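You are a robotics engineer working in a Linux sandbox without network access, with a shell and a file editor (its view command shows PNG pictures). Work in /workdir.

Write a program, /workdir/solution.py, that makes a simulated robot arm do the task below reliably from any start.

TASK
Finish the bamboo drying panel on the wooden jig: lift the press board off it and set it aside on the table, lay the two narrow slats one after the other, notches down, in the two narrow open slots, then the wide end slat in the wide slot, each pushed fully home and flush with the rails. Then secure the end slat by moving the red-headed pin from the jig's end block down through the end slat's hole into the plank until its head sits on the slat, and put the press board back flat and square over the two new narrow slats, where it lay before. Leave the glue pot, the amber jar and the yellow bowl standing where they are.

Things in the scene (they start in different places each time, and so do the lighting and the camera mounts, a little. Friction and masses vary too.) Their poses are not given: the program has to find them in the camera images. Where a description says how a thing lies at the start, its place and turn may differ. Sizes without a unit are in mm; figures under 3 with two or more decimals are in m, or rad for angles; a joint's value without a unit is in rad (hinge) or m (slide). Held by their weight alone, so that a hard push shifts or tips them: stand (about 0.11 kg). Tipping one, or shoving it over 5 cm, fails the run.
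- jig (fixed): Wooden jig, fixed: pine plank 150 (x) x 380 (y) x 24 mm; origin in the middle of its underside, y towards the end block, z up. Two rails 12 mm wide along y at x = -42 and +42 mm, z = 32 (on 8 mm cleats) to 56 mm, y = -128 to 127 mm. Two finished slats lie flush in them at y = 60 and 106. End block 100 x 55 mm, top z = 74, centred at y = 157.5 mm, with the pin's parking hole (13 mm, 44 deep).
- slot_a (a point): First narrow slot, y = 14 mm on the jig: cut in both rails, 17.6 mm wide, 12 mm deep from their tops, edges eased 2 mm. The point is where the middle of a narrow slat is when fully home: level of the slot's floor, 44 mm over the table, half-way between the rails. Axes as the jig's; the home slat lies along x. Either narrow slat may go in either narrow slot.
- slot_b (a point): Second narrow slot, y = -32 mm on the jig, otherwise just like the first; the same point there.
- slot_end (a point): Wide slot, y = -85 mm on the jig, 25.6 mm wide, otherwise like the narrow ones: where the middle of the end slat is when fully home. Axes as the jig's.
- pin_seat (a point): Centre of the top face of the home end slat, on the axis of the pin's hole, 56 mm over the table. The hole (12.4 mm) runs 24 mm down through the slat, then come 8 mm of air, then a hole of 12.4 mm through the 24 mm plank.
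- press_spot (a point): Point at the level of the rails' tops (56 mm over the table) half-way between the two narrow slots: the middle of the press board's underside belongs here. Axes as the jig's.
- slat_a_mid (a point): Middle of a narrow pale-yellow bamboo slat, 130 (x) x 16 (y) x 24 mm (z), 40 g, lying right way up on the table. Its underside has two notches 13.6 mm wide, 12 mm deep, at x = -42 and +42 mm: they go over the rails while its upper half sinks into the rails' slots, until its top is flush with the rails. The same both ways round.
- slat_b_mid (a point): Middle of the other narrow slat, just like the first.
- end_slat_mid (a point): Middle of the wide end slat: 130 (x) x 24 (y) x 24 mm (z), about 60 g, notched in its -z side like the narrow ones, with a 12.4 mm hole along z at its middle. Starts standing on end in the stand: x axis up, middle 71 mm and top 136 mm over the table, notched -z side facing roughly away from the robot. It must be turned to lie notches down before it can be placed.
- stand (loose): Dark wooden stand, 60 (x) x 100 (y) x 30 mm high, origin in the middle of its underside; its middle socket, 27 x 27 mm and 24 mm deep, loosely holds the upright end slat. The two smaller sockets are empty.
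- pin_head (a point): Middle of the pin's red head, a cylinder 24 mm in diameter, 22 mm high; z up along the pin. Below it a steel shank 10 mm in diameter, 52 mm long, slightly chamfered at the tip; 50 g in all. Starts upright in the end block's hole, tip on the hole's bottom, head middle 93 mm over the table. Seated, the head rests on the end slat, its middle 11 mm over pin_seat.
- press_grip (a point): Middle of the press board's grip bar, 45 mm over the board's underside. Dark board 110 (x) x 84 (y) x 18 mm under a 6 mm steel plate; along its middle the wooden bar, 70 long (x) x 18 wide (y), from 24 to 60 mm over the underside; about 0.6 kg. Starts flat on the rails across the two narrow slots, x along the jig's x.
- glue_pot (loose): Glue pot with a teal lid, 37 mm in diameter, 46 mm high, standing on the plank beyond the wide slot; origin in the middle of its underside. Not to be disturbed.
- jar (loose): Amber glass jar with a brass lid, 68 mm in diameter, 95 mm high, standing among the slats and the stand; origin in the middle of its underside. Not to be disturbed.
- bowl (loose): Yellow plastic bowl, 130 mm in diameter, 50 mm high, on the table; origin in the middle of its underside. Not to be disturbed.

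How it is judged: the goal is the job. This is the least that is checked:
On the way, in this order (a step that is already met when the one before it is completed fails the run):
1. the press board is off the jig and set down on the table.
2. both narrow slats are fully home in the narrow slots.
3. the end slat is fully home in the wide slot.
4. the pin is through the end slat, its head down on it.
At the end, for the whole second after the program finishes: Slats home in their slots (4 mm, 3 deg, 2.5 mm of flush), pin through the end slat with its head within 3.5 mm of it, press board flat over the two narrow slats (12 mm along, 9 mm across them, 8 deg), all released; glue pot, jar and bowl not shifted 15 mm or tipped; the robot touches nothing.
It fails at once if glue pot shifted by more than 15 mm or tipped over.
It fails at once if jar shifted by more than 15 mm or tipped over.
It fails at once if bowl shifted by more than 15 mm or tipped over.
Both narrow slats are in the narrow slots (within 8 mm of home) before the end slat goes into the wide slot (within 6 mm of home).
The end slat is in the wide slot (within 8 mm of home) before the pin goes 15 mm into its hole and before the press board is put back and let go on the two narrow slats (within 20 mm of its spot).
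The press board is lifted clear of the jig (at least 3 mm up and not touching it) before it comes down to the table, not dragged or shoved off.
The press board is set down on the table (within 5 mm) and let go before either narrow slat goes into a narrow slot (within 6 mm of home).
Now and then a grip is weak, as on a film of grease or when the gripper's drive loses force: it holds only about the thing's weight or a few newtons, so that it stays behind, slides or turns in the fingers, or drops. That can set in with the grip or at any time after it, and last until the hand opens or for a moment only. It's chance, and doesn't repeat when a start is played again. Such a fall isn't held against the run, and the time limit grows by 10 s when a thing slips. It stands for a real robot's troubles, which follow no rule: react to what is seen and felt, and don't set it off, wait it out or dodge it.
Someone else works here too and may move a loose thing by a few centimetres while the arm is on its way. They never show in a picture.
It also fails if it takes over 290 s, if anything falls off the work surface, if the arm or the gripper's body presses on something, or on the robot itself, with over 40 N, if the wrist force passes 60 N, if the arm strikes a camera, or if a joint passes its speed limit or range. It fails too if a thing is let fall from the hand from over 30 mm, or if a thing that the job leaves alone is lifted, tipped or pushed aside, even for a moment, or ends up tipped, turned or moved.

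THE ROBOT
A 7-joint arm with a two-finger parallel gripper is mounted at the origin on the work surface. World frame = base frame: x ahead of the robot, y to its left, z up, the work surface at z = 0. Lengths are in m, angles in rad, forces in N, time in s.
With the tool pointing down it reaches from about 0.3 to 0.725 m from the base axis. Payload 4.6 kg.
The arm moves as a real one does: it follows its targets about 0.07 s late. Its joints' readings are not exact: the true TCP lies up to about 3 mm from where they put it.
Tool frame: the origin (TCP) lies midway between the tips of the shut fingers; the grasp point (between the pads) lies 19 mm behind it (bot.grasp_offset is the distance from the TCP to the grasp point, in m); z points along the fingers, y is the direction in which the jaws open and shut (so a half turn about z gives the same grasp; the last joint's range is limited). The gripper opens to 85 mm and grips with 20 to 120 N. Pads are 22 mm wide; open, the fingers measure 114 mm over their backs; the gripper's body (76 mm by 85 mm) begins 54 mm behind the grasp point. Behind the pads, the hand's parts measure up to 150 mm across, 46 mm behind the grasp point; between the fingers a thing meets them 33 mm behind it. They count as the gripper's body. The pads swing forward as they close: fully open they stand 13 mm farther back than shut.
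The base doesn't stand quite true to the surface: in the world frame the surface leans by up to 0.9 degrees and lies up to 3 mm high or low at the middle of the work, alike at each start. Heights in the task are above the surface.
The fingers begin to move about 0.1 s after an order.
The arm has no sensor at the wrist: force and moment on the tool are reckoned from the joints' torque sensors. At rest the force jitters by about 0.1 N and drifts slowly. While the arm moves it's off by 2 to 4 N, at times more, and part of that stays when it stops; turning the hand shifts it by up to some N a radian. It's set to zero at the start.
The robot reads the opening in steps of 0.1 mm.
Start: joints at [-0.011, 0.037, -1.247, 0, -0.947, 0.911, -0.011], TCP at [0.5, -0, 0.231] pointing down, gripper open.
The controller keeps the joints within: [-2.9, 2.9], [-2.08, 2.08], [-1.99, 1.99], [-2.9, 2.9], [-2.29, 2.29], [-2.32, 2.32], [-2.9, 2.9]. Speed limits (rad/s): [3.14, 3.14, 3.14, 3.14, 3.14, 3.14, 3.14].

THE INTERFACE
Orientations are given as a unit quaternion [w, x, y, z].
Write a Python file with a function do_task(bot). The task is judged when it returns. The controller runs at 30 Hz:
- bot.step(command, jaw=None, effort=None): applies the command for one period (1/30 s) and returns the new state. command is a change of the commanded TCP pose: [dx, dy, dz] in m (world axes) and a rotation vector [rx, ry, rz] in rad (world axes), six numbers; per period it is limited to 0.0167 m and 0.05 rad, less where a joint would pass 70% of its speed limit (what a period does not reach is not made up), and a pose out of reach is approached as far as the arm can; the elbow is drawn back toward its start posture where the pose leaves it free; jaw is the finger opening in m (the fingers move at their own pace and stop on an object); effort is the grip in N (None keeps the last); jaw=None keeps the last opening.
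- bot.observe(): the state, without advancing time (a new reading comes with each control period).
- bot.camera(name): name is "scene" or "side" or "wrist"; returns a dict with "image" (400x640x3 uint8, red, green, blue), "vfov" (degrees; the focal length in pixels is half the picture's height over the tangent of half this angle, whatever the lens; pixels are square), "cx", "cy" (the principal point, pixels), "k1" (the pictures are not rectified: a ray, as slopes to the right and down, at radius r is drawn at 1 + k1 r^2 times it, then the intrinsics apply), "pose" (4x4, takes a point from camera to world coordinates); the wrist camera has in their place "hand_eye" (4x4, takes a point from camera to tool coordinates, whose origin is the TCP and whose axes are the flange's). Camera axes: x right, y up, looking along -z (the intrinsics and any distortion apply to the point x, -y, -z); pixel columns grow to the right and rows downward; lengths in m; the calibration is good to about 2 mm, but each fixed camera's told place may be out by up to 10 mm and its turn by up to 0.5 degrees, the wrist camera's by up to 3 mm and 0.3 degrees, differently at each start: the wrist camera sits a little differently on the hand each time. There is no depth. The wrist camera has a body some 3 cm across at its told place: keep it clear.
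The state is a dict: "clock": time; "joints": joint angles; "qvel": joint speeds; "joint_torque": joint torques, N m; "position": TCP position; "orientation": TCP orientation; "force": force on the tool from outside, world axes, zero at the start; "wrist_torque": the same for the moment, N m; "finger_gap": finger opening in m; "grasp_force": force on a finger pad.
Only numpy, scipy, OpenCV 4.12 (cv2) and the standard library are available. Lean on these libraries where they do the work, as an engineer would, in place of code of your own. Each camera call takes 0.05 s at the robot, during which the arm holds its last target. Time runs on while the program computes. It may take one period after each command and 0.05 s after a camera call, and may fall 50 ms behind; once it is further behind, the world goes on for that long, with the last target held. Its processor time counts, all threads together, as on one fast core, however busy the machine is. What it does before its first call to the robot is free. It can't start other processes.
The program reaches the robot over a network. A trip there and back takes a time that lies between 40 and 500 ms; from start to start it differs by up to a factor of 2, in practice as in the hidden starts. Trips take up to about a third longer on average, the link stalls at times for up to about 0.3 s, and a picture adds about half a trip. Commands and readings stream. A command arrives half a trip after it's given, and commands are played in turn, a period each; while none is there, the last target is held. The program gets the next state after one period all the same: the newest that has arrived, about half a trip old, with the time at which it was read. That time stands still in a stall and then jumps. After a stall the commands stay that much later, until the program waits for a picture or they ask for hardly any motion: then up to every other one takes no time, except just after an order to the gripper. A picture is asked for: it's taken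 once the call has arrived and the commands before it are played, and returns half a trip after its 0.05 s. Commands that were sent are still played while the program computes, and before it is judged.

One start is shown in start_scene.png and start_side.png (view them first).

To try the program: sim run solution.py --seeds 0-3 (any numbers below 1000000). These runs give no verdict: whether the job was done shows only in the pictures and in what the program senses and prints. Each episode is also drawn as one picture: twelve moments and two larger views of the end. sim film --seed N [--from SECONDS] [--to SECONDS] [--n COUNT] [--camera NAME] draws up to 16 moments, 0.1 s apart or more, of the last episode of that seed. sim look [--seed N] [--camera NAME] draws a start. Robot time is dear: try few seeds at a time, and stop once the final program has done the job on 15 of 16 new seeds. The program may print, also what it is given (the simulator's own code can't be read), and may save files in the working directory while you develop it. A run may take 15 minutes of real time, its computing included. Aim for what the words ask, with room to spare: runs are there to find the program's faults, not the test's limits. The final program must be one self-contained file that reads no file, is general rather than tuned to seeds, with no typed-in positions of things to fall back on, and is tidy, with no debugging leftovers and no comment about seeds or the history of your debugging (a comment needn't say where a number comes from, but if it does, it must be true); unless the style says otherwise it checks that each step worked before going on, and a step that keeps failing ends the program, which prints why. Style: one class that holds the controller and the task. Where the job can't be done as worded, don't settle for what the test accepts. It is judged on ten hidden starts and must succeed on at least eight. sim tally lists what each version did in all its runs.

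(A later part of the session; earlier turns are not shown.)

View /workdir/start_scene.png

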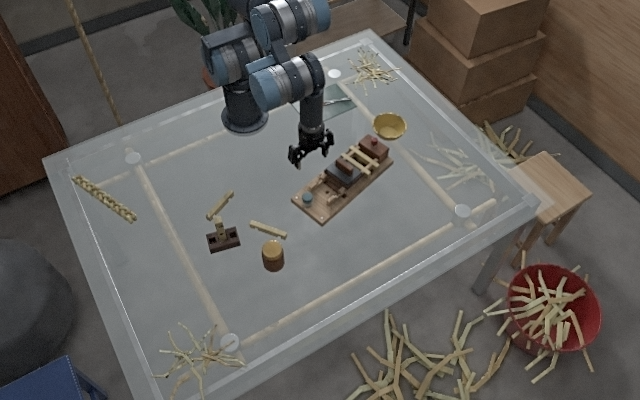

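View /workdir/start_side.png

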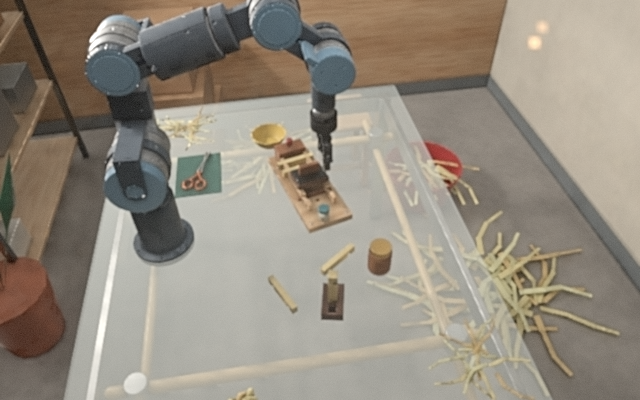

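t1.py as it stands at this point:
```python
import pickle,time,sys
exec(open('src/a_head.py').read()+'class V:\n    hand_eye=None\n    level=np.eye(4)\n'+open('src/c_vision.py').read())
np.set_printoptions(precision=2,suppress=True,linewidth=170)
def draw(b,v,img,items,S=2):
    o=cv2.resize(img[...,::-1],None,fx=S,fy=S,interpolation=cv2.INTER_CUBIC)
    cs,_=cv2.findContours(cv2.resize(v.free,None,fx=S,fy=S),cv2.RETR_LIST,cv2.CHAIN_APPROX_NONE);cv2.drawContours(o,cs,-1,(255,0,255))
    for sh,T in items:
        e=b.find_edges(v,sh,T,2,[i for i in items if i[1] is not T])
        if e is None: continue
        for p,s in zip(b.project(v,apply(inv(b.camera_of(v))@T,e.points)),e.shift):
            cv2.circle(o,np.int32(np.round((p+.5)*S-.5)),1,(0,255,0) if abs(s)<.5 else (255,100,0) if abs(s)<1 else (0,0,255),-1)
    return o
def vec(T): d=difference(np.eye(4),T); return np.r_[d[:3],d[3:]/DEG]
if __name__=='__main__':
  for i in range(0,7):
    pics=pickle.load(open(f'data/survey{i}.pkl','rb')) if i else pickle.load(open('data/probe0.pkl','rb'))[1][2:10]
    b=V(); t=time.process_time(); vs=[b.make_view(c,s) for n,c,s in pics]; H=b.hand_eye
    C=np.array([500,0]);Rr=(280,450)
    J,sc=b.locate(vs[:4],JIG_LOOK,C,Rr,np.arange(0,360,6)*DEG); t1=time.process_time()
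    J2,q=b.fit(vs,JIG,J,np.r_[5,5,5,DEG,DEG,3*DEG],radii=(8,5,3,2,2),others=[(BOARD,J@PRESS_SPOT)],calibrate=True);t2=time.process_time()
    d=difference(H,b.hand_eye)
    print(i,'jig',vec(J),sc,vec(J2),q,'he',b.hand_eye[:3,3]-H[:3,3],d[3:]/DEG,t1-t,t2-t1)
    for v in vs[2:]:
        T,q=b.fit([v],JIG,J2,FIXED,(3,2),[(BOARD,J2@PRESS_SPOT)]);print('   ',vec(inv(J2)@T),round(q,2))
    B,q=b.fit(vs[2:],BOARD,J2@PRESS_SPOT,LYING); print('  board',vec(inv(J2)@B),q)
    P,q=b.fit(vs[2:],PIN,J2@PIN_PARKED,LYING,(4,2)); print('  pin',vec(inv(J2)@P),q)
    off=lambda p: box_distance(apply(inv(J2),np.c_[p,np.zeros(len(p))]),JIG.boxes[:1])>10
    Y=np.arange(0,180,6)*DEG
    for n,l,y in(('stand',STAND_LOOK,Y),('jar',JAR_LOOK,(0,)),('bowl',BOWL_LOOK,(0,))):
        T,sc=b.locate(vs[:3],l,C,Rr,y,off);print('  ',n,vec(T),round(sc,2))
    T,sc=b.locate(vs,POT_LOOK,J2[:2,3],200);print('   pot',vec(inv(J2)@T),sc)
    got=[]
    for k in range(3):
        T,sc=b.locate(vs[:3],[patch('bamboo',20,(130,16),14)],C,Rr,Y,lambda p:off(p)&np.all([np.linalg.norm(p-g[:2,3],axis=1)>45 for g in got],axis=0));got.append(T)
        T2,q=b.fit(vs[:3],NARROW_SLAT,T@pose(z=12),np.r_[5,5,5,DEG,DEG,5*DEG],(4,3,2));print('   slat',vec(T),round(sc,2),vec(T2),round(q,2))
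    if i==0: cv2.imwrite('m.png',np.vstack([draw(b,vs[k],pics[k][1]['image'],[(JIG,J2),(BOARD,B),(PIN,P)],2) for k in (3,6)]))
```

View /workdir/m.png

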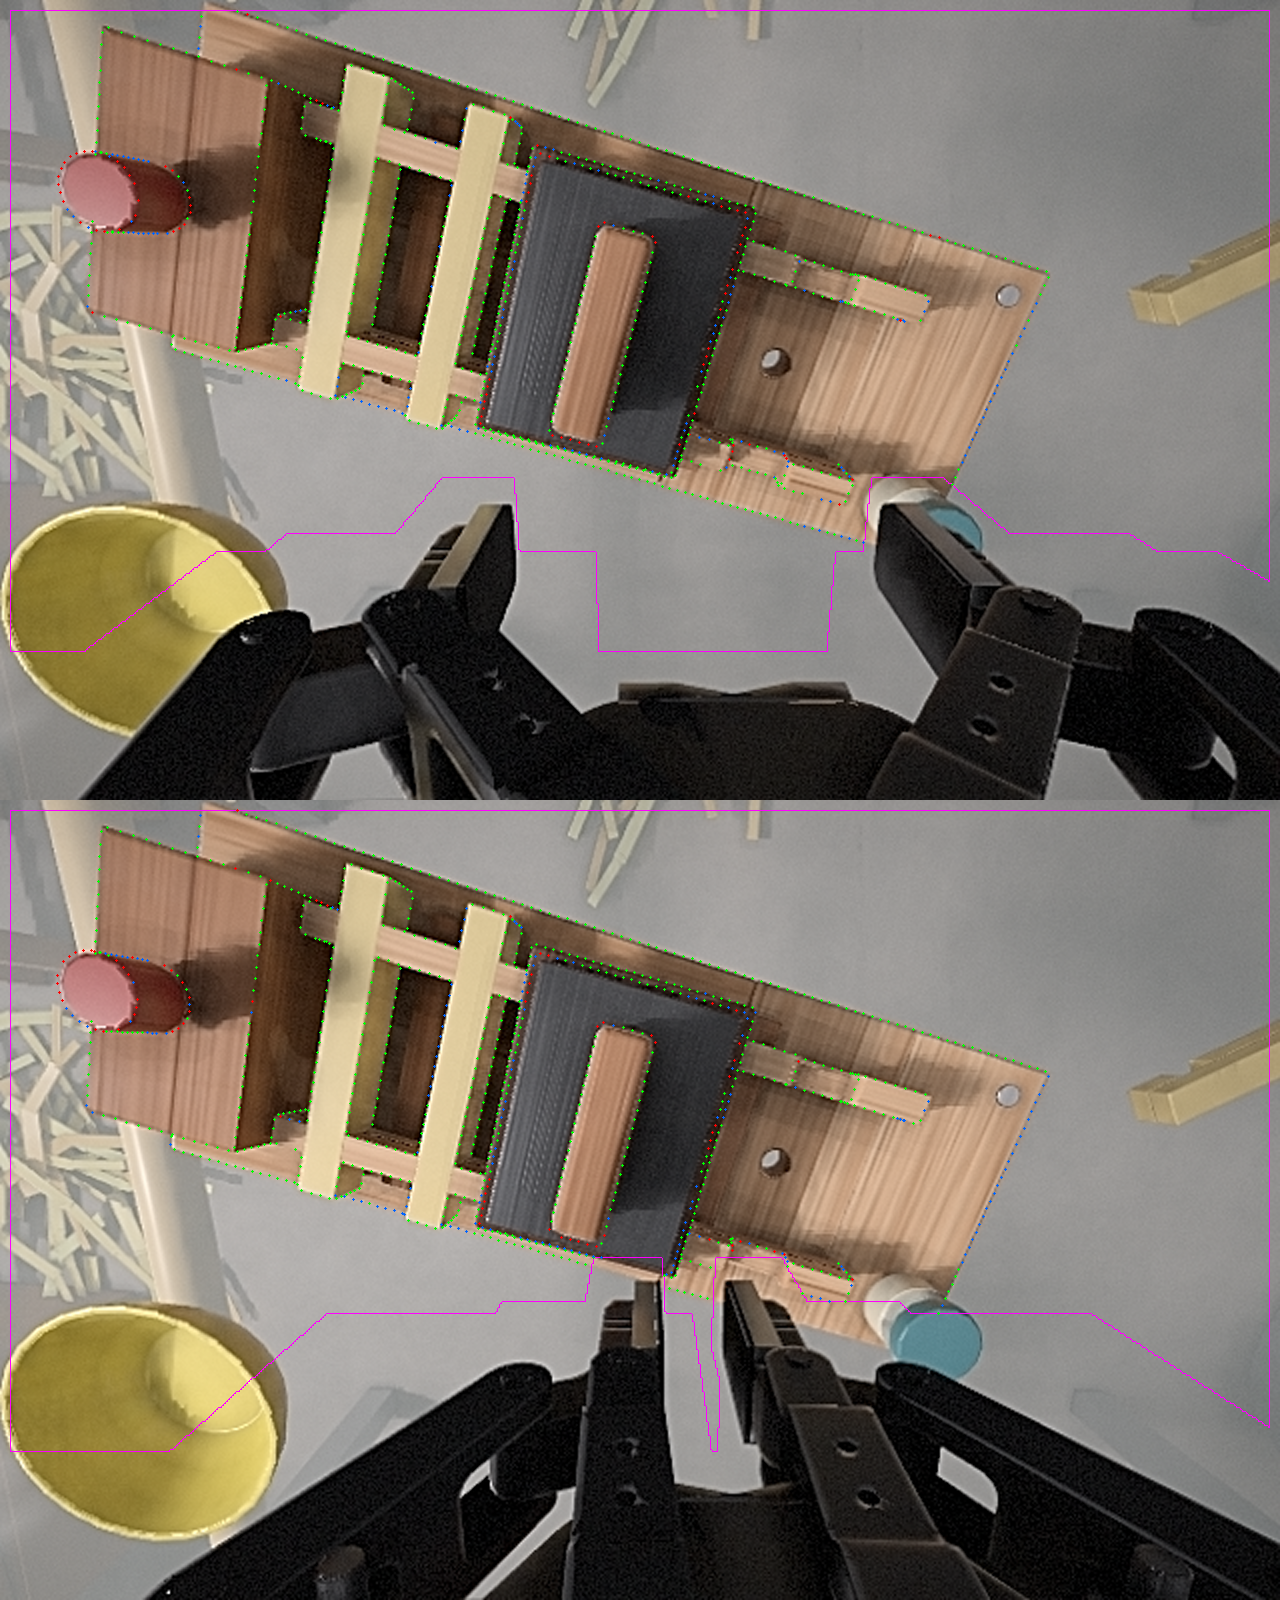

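```bash
cd /workdir; cat > t2.py <<'E'
from t1 import *
D=[]
for i in range(0,7):
    pics=pickle.load(open(f'data/survey{i}.pkl','rb')) if i else pickle.load(open('data/probe0.pkl','rb'))[1][2:10]
    b=V(); vs=[b.make_view(c,s) for n,c,s in pics]; H=b.hand_eye
    J,sc=b.locate(vs[:4],JIG_LOOK,np.array([500,0]),(280,450),np.arange(-36,37,6)*DEG)
    oth=[(BOARD,J@PRESS_SPOT)]
    J,q=b.fit(vs,JIG,J,np.r_[5,5,5,DEG,DEG,3*DEG],radii=(8,5,3,2,2),others=oth,calibrate=True)
    E=[e for e in (b.find_edges(v,JIG,J,2,oth) for v in vs) if e]
    H1=b.hand_eye;f,c,k=vs[0].focal,vs[0].centre,vs[0].k1
    def res(x,per=False):
        r=[]
        for n,e in enumerate(E):
            v=SimpleNamespace(focal=f*(1+x[12]),centre=c+x[13:15],k1=k+x[15])
            m=((b.project(v,apply(inv(e.view.reading@H1@pose(*x[6:12]))@J@pose(*x[:6]),e.points))-e.pixels)*e.across).sum(1)
            r.append(m/e.noise/np.sqrt(1+(m/.8)**2)/3)
        return np.concatenate(r+[difference(H,H1@pose(*x[6:12]))/MOUNT])
    s=least_squares(res,np.zeros(16),x_scale='jac');x=s.x
    print(i,(res(x*0)**2).sum().round(),(s.fun**2).sum().round(),'f%',round(x[12]*100,2),x[13:15],round(x[15],4),(H1@pose(*x[6:12]))[:3,3]-H[:3,3],vec(J@pose(*x[:6])))
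    B=J@PRESS_SPOT;out=[]
    for m in (2,3,4,5):
      for r in (0,1):
        M=model([box(-55,55,-42,42,0,18),box(-55+m,55-m,-42+m,42-m,18,24),box(-35+r*.7,35-r*.7,-9+r*.7,9-r*.7,24,60-r*.7)])
        out.append(b.fit(vs[2:],M,B,LYING*[1,1,.1,.1,.1,1])[1])
    print(np.array(out))
    out=[]
    for r,h in((12,11),(11.5,10.5),(12,10),(12,9.5),(11.5,11),(11,11)):
        out.append(b.fit(vs[2:],model(cylinders=[(r,-h,h),(5,-63,-11)]),J@PIN_PARKED,LYING*[1,1,.1,.1,.1,1],(3,2))[1])
    print('pin',np.array(out))
E
python3 t2.py
```

```text
0 366.0 359.0 f% -0.06 [-0.4  -1.18] 0.002 [ 3.05 -2.19 -0.03] [486.65 181.56  -0.98  -0.96   0.53 -16.73]
[0.67 0.68 0.75 0.73 0.69 0.65 0.86 0.82]
pin [0.44 0.55 0.53 0.55 0.54 0.55]
1 352.0 346.0 f% -0.23 [-0.46 -1.18] 0.004 [ 1.6  -1.32  0.01] [471.43 183.9   -0.99  -0.78   0.81   2.75]
[0.76 0.73 0.73 0.68 0.74 0.72 0.85 0.83]
pin [0.58 0.63 0.58 0.58 0.64 0.62]
2 267.0 259.0 f% 0.21 [ 0.34 -1.38] -0.0011 [ 1.1  -0.59 -0.02] [530.73 228.7   -6.19  -0.82   0.37 -14.5 ]
[0.69 0.75 0.66 0.71 0.74 0.8  0.82 0.88]
pin [0.56 0.53 0.53 0.53 0.57 0.55]
3 268.0 257.0 f% 0.31 [-0.35 -1.76] 0.0018 [ 3.92 -1.19  0.01] [579.02  34.89  -2.61  -0.63   0.25 -14.18]
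[0.54 0.61 0.66 0.73 0.74 0.79 0.69 0.78]
pin [0.64 0.69 0.65 0.64 0.67 0.67]
4 183.0 178.0 f% 0.51 [ 0.35 -0.64] -0.001 [2.43 1.59 0.01] [642.78  60.91  -2.67  -0.55   0.87  15.43]
[0.52 0.56 0.56 0.59 0.61 0.63 0.7  0.73]
pin [0.4  0.49 0.44 0.45 0.5  0.49]
5 248.0 247.0 f% 0.1 [-0.5  -0.15] 0.0002 [-0.74 -1.84  0.02] [593.9   72.99  -3.56  -0.72   0.75  -7.47]
[0.65 0.67 0.6  0.68 0.62 0.65 0.68 0.77]
pin [0.56 0.61 0.57 0.54 0.62 0.6 ]
6 142.0 136.0 f% 0.81 [0.15 1.7 ] 0.0001 [ 0.44 -1.44  0.  ] [678.2    0.47  -3.42  -0.39   0.41  -4.43]
[0.7  0.72 0.58 0.59 0.66 0.67 0.61 0.61]
pin [0.49 0.62 0.55 0.54 0.59 0.63]
```

```bash
cd /workdir; cat > ik.py <<'E'
exec(open('src/a_head.py').read())
import pickle
np.set_printoptions(precision=2,suppress=True,linewidth=170)
AX=np.array([[0,0,1],[0,1,0],[0,-1,0],[0,0,1],[0,-1,0],[0,1,0],[0,0,1.]])
OFF=np.array([[0,0,0],[0,0,295.2],[0,0,277.4],[0,12.9,395.8],[0,0,0],[0,0,139.3],[0,-7.2,0]])
LIM=np.array([2.9,2.08,1.99,2.9,2.29,2.32,2.9]);Q0=np.array([-0.011,0.037,-1.247,0,-0.947,0.911,-0.011])
def fk(q):
    T=np.eye(4);P=[];A=[]
    for i in range(7):
        T=T@pose(*OFF[i],*(AX[i]*q[i]));P.append(T[:3,3]);A.append(T[:3,:3]@AX[i])
    T=T@pose(z=367.8,rz=np.pi);P=np.array(P);A=np.array(A)
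    return T,np.c_[np.cross(A,T[:3,3]-P)/1000,A].T
def track(q,T,k,W):
  for it in range(2):
    C,J=fk(q);e=np.r_[(T-C)[:3,3]/1000,Rotation.from_matrix(T[:3,:3]@C[:3,:3].T).as_rotvec()]
    free=np.ones(7)
    for _ in range(3):
        Jf=J*free;Ji=Jf.T@np.linalg.inv(Jf@Jf.T+1e-5*np.eye(6));dq=Ji@e+(np.eye(7)-Ji@Jf)@(k*W*free*(Q0-q))
        bad=(np.abs(q+dq)>LIM)&(free>0)
        if not bad.any():break
        free[bad]=0
    q=np.clip(q+dq,-LIM,LIM)
  return q
if __name__=='__main__':
    log,pics=pickle.load(open('data/probe0.pkl','rb'))
    # null-space residual of logged rest poses
    for n,c,s in pics[2:]:
        q=s['joints'];T,J=fk(q);N=np.linalg.svd(J)[2][-1];print(q,N,(N@(Q0-q)).round(3))
    def run(q,A,B,n=40):
        d=Slerp([0,1],Rotation.from_matrix([A[:3,:3],B[:3,:3]]));m=0;mm=0
        for u in np.linspace(0,1,n):
            T=pose(*(A[:3,3]*(1-u)+B[:3,3]*u),*d(u).as_rotvec());q1=track(q,T,.05,np.ones(7));m=max(m,np.abs(q1-q).max());q=q1;mm=max(mm,(np.abs(q)/LIM).max())
        return q,m*n,mm,np.linalg.norm((fk(q)[0]-B)[:3,3])
    DN=pose(rx=np.pi)
    for x,y in((476,-300),(480,-150),(610,-340),(680,-150)):
      for yaw in(-30,0,30):
        for tilt in(40,50):
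          A=pose(x,y,220,rz=yaw*DEG)@DN;q=run(Q0,fk(Q0)[0],A)[0]
          B=pose(x,y,180,rz=yaw*DEG)@pose(ry=-tilt*DEG)@DN;q,m,mm,e=run(q,A,B)
          C=at_height(B,105);q2,m2,mm2,e2=run(q,B,C)
          print(x,y,yaw,tilt,q2,np.array([m,m2,max(mm,mm2),e2]))
    for r in(350,450,550,620):
      for yaw in(0,45,90,135):
          A=pose(r,0,150,rz=yaw*DEG)@DN;q=run(Q0,fk(Q0)[0],A)[0]
          B=pose(r,0,100,rz=yaw*DEG)@pose(ry=45*DEG)@DN;q,m,mm,e=run(q,A,B)
          C=at_height(B,10);q2,m2,mm2,e2=run(q,B,C)
          print('lay',r,yaw,q2,np.array([m,m2,max(mm,mm2),e2]))
E
python3 ik.py
```

```text
[-0.01  0.04 -1.25  0.   -0.95  0.91 -0.01] [ 0.   -0.23 -0.4  -0.    0.7   0.54 -0.  ] 0.0
[-0.43  0.04 -1.09  0.   -0.96  1.05 -0.43] [ 0.   -0.24 -0.42 -0.    0.7   0.52 -0.  ] 0.003
[ 0.31 -0.01 -1.14  0.   -0.99  1.02  0.31] [-0.    0.24  0.42  0.   -0.7  -0.53  0.  ] -0.001
[ 0.31 -0.04 -1.47  0.   -0.97  0.75  0.31] [-0.    0.24  0.37  0.   -0.7  -0.57  0.  ] -0.004
[ 0.31 -0.04 -1.47 -0.   -0.96  0.75 -1.26] [ 0.    0.24  0.37 -0.   -0.7  -0.57 -0.  ] -0.001
[ 0.31 -0.04 -1.47 -0.   -0.96  0.75  1.36] [ 0.    0.24  0.37 -0.   -0.7  -0.57 -0.  ] -0.0
[ 0.31 -0.04 -1.47 -0.   -0.96  0.75  0.31] [ 0.    0.24  0.37 -0.   -0.7  -0.57 -0.  ] -0.0
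[-0.43  0.01 -1.34 -0.   -0.95  0.84 -0.43] [-0.   -0.23 -0.38  0.    0.7   0.55  0.  ] -0.002
[-0.47 -0.62 -1.99  0.04 -1.72 -0.72 -0.06] [ 0.   -0.38 -0.24 -0.    0.56  0.7   0.01] 1.152
[-0.47 -0.62 -1.99  0.04 -1.72 -0.73 -0.06] [ 0.   -0.38 -0.24 -0.    0.56  0.7   0.01] 1.152
[-0.38 -0.09 -1.99  0.02 -2.29 -2.13 -0.02] [ 0.01  0.33  0.05 -0.01 -0.51 -0.79  0.01] -3.009
[-0.38 -0.09 -1.99  0.02 -2.29 -2.13 -0.02] [ 0.01  0.33  0.05 -0.01 -0.51 -0.79  0.01] -3.009
[-0.39  1.05 -0.37 -0.1  -0.78  1.82 -0.01] [-0.01 -0.33 -0.62  0.03  0.63  0.33  0.03] 0.474
[-0.39  1.04 -0.37 -0.1  -0.77  1.82 -0.01] [-0.01 -0.33 -0.62  0.03  0.63  0.33  0.03] 0.462
[ 0.13  0.33 -1.31 -0.62 -0.92  1.09 -0.83] [ 0.06  0.23  0.37 -0.01 -0.7  -0.56 -0.03] 0.032
[ 0.13  0.33 -1.31 -0.62 -0.92  1.09 -0.83] [ 0.06  0.23  0.37 -0.01 -0.7  -0.56 -0.03] 0.031
476 -300 -30 40 [-0.66 -0.33 -1.99  0.12 -1.33 -0.53 -0.19] [2.87 0.43 1.   0.01]
476 -300 -30 50 [-0.96 -0.04 -1.99  0.72 -1.97 -1.51 -0.94] [ 4.49 33.65  1.   23.52]
476 -300 0 40 [-1.12 -0.24 -1.99  0.69 -1.04  0.1  -1.33] [1.05 0.37 1.   0.01]
476 -300 0 50 [-1.34 -0.04 -1.99  0.95 -1.49 -0.33 -1.73] [2.56 0.37 1.   0.01]
476 -300 30 40 [-1.14  0.1  -1.69  0.7  -0.79  0.67 -1.78] [0.74 0.15 0.85 0.  ]
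476 -300 30 50 [-1.25  0.17 -1.73  0.85 -0.78  0.72 -1.95] [0.93 0.13 0.87 0.  ]
480 -150 -30 40 [ 0.11 -0.22 -1.99 -0.52 -1.83 -0.97  0.87] [3.31 0.68 1.   0.02]
480 -150 -30 50 [ 0.36  0.03 -1.99 -0.99 -2.27 -1.48  1.5 ] [11.58  0.36  1.   57.7 ]
480 -150 0 40 [-0.86 -0.23 -1.99  0.62 -1.8  -0.82 -1.1 ] [3.03 0.61 1.   0.02]
480 -150 0 50 [-1.06  0.05 -1.98  1.   -2.18 -1.27 -1.64] [ 8.89  0.32  1.   41.35]
480 -150 30 40 [-1.   -0.24 -1.99  0.71 -1.05  0.35 -1.65] [0.91 0.34 1.   0.01]
480 -150 30 50 [-1.19 -0.08 -1.99  0.87 -1.28  0.18 -1.92] [1.56 0.32 1.   0.01]
610 -340 -30 40 [-0.51 -0.08 -1.87 -0.01 -0.57  0.08  0.02] [1.77 0.14 0.94 0.  ]
610 -340 -30 50 [-0.5  -0.13 -1.99 -0.04 -0.73 -0.31  0.05] [3.3  0.34 1.   0.  ]
610 -340 0 40 [-0.84  0.07 -1.74  0.64 -0.58  0.35 -1.13] [1.57 0.16 0.87 0.  ]
610 -340 0 50 [-0.94  0.01 -1.94  0.96 -0.5   0.35 -1.47] [1.91 0.29 0.97 0.  ]
610 -340 30 40 [-0.95  0.46 -1.28  0.71 -0.68  0.7  -1.61] [0.99 0.11 0.64 0.  ]
610 -340 30 50 [-1.05  0.5  -1.35  0.89 -0.69  0.7  -1.79] [1.2  0.11 0.68 0.  ]
680 -150 -30 40 [-0.01 -0.02 -1.83 -0.48 -0.59  0.17  0.77] [1.67 0.15 0.92 0.  ]
680 -150 -30 50 [ 0.13 -0.05 -1.99 -0.89 -0.75 -0.1   1.23] [2.06 0.33 1.   0.01]
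680 -150 0 40 [-0.4  -0.06 -1.86  0.39 -0.56  0.16 -0.61] [1.7  0.15 0.93 0.  ]
680 -150 0 50 [-0.54 -0.09 -1.99  0.78 -0.79 -0.19 -1.06] [2.08 0.35 1.   0.01]
680 -150 30 40 [-0.63  0.23 -1.56  0.71 -0.65  0.48 -1.39] [1.33 0.13 0.78 0.  ]
680 -150 30 50 [-0.73  0.22 -1.7   0.95 -0.64  0.48 -1.66] [1.61 0.15 0.86 0.  ]
lay 350 0 [-0.01  0.69 -1.17 -0.01 -0.89  1.18 -0.01] [1.11 0.14 0.9  0.  ]
lay 350 45 [ 0.38  0.56 -1.36 -0.31 -0.91  1.04 -0.41] [0.93 0.15 0.9  0.  ]
lay 350 90 [ 0.76  0.19 -1.85 -0.54 -0.97  0.72 -0.71] [1.15 0.18 0.93 0.  ]
lay 350 135 [ 1.11  0.42 -1.99 -0.8  -2.22 -1.03 -0.76] [ 4.17  0.4   1.   25.49]
lay 450 0 [-0.01  0.99 -0.76 -0.01 -0.7   1.48 -0.01] [1.09 0.14 0.78 0.  ]
lay 450 45 [ 0.32  0.82 -1.01 -0.36 -0.76  1.25 -0.5 ] [0.91 0.13 0.78 0.  ]
lay 450 90 [ 0.63  0.41 -1.6  -0.61 -0.85  0.8  -0.83] [0.87 0.16 0.8  0.  ]
lay 450 135 [ 0.9   0.24 -1.99 -0.85 -1.74 -0.54 -1.01] [1.68 0.42 1.   0.01]
lay 550 0 [-0.01  1.52 -0.09 -0.01 -0.12  2.19 -0.01] [3.79 6.84 1.   0.06]
lay 550 45 [ 0.27  1.15 -0.57 -0.41 -0.51  1.59 -0.59] [1.19 0.18 0.72 0.01]
lay 550 90 [ 0.52  0.64 -1.3  -0.66 -0.73  0.91 -0.94] [0.81 0.15 0.65 0.  ]
lay 550 135 [ 0.67  0.12 -1.99 -0.89 -1.01  0.11 -1.24] [1.44 0.29 1.   0.  ]
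lay 620 0 [-0.01  1.65  0.12 -0.01 -0.11  2.26 -0.01] [64.73  0.58  0.98 64.46]
lay 620 45 [ 0.22  1.56 -0.06 -0.48 -0.02  2.14 -0.7 ] [47.74 72.91  1.   11.79]
lay 620 90 [ 0.46  0.83 -1.06 -0.69 -0.62  1.03 -1.02] [0.81 0.14 0.54 0.  ]
lay 620 135 [ 0.53  0.21 -1.89 -0.92 -0.68  0.35 -1.33] [1.33 0.2  0.95 0.  ]
```

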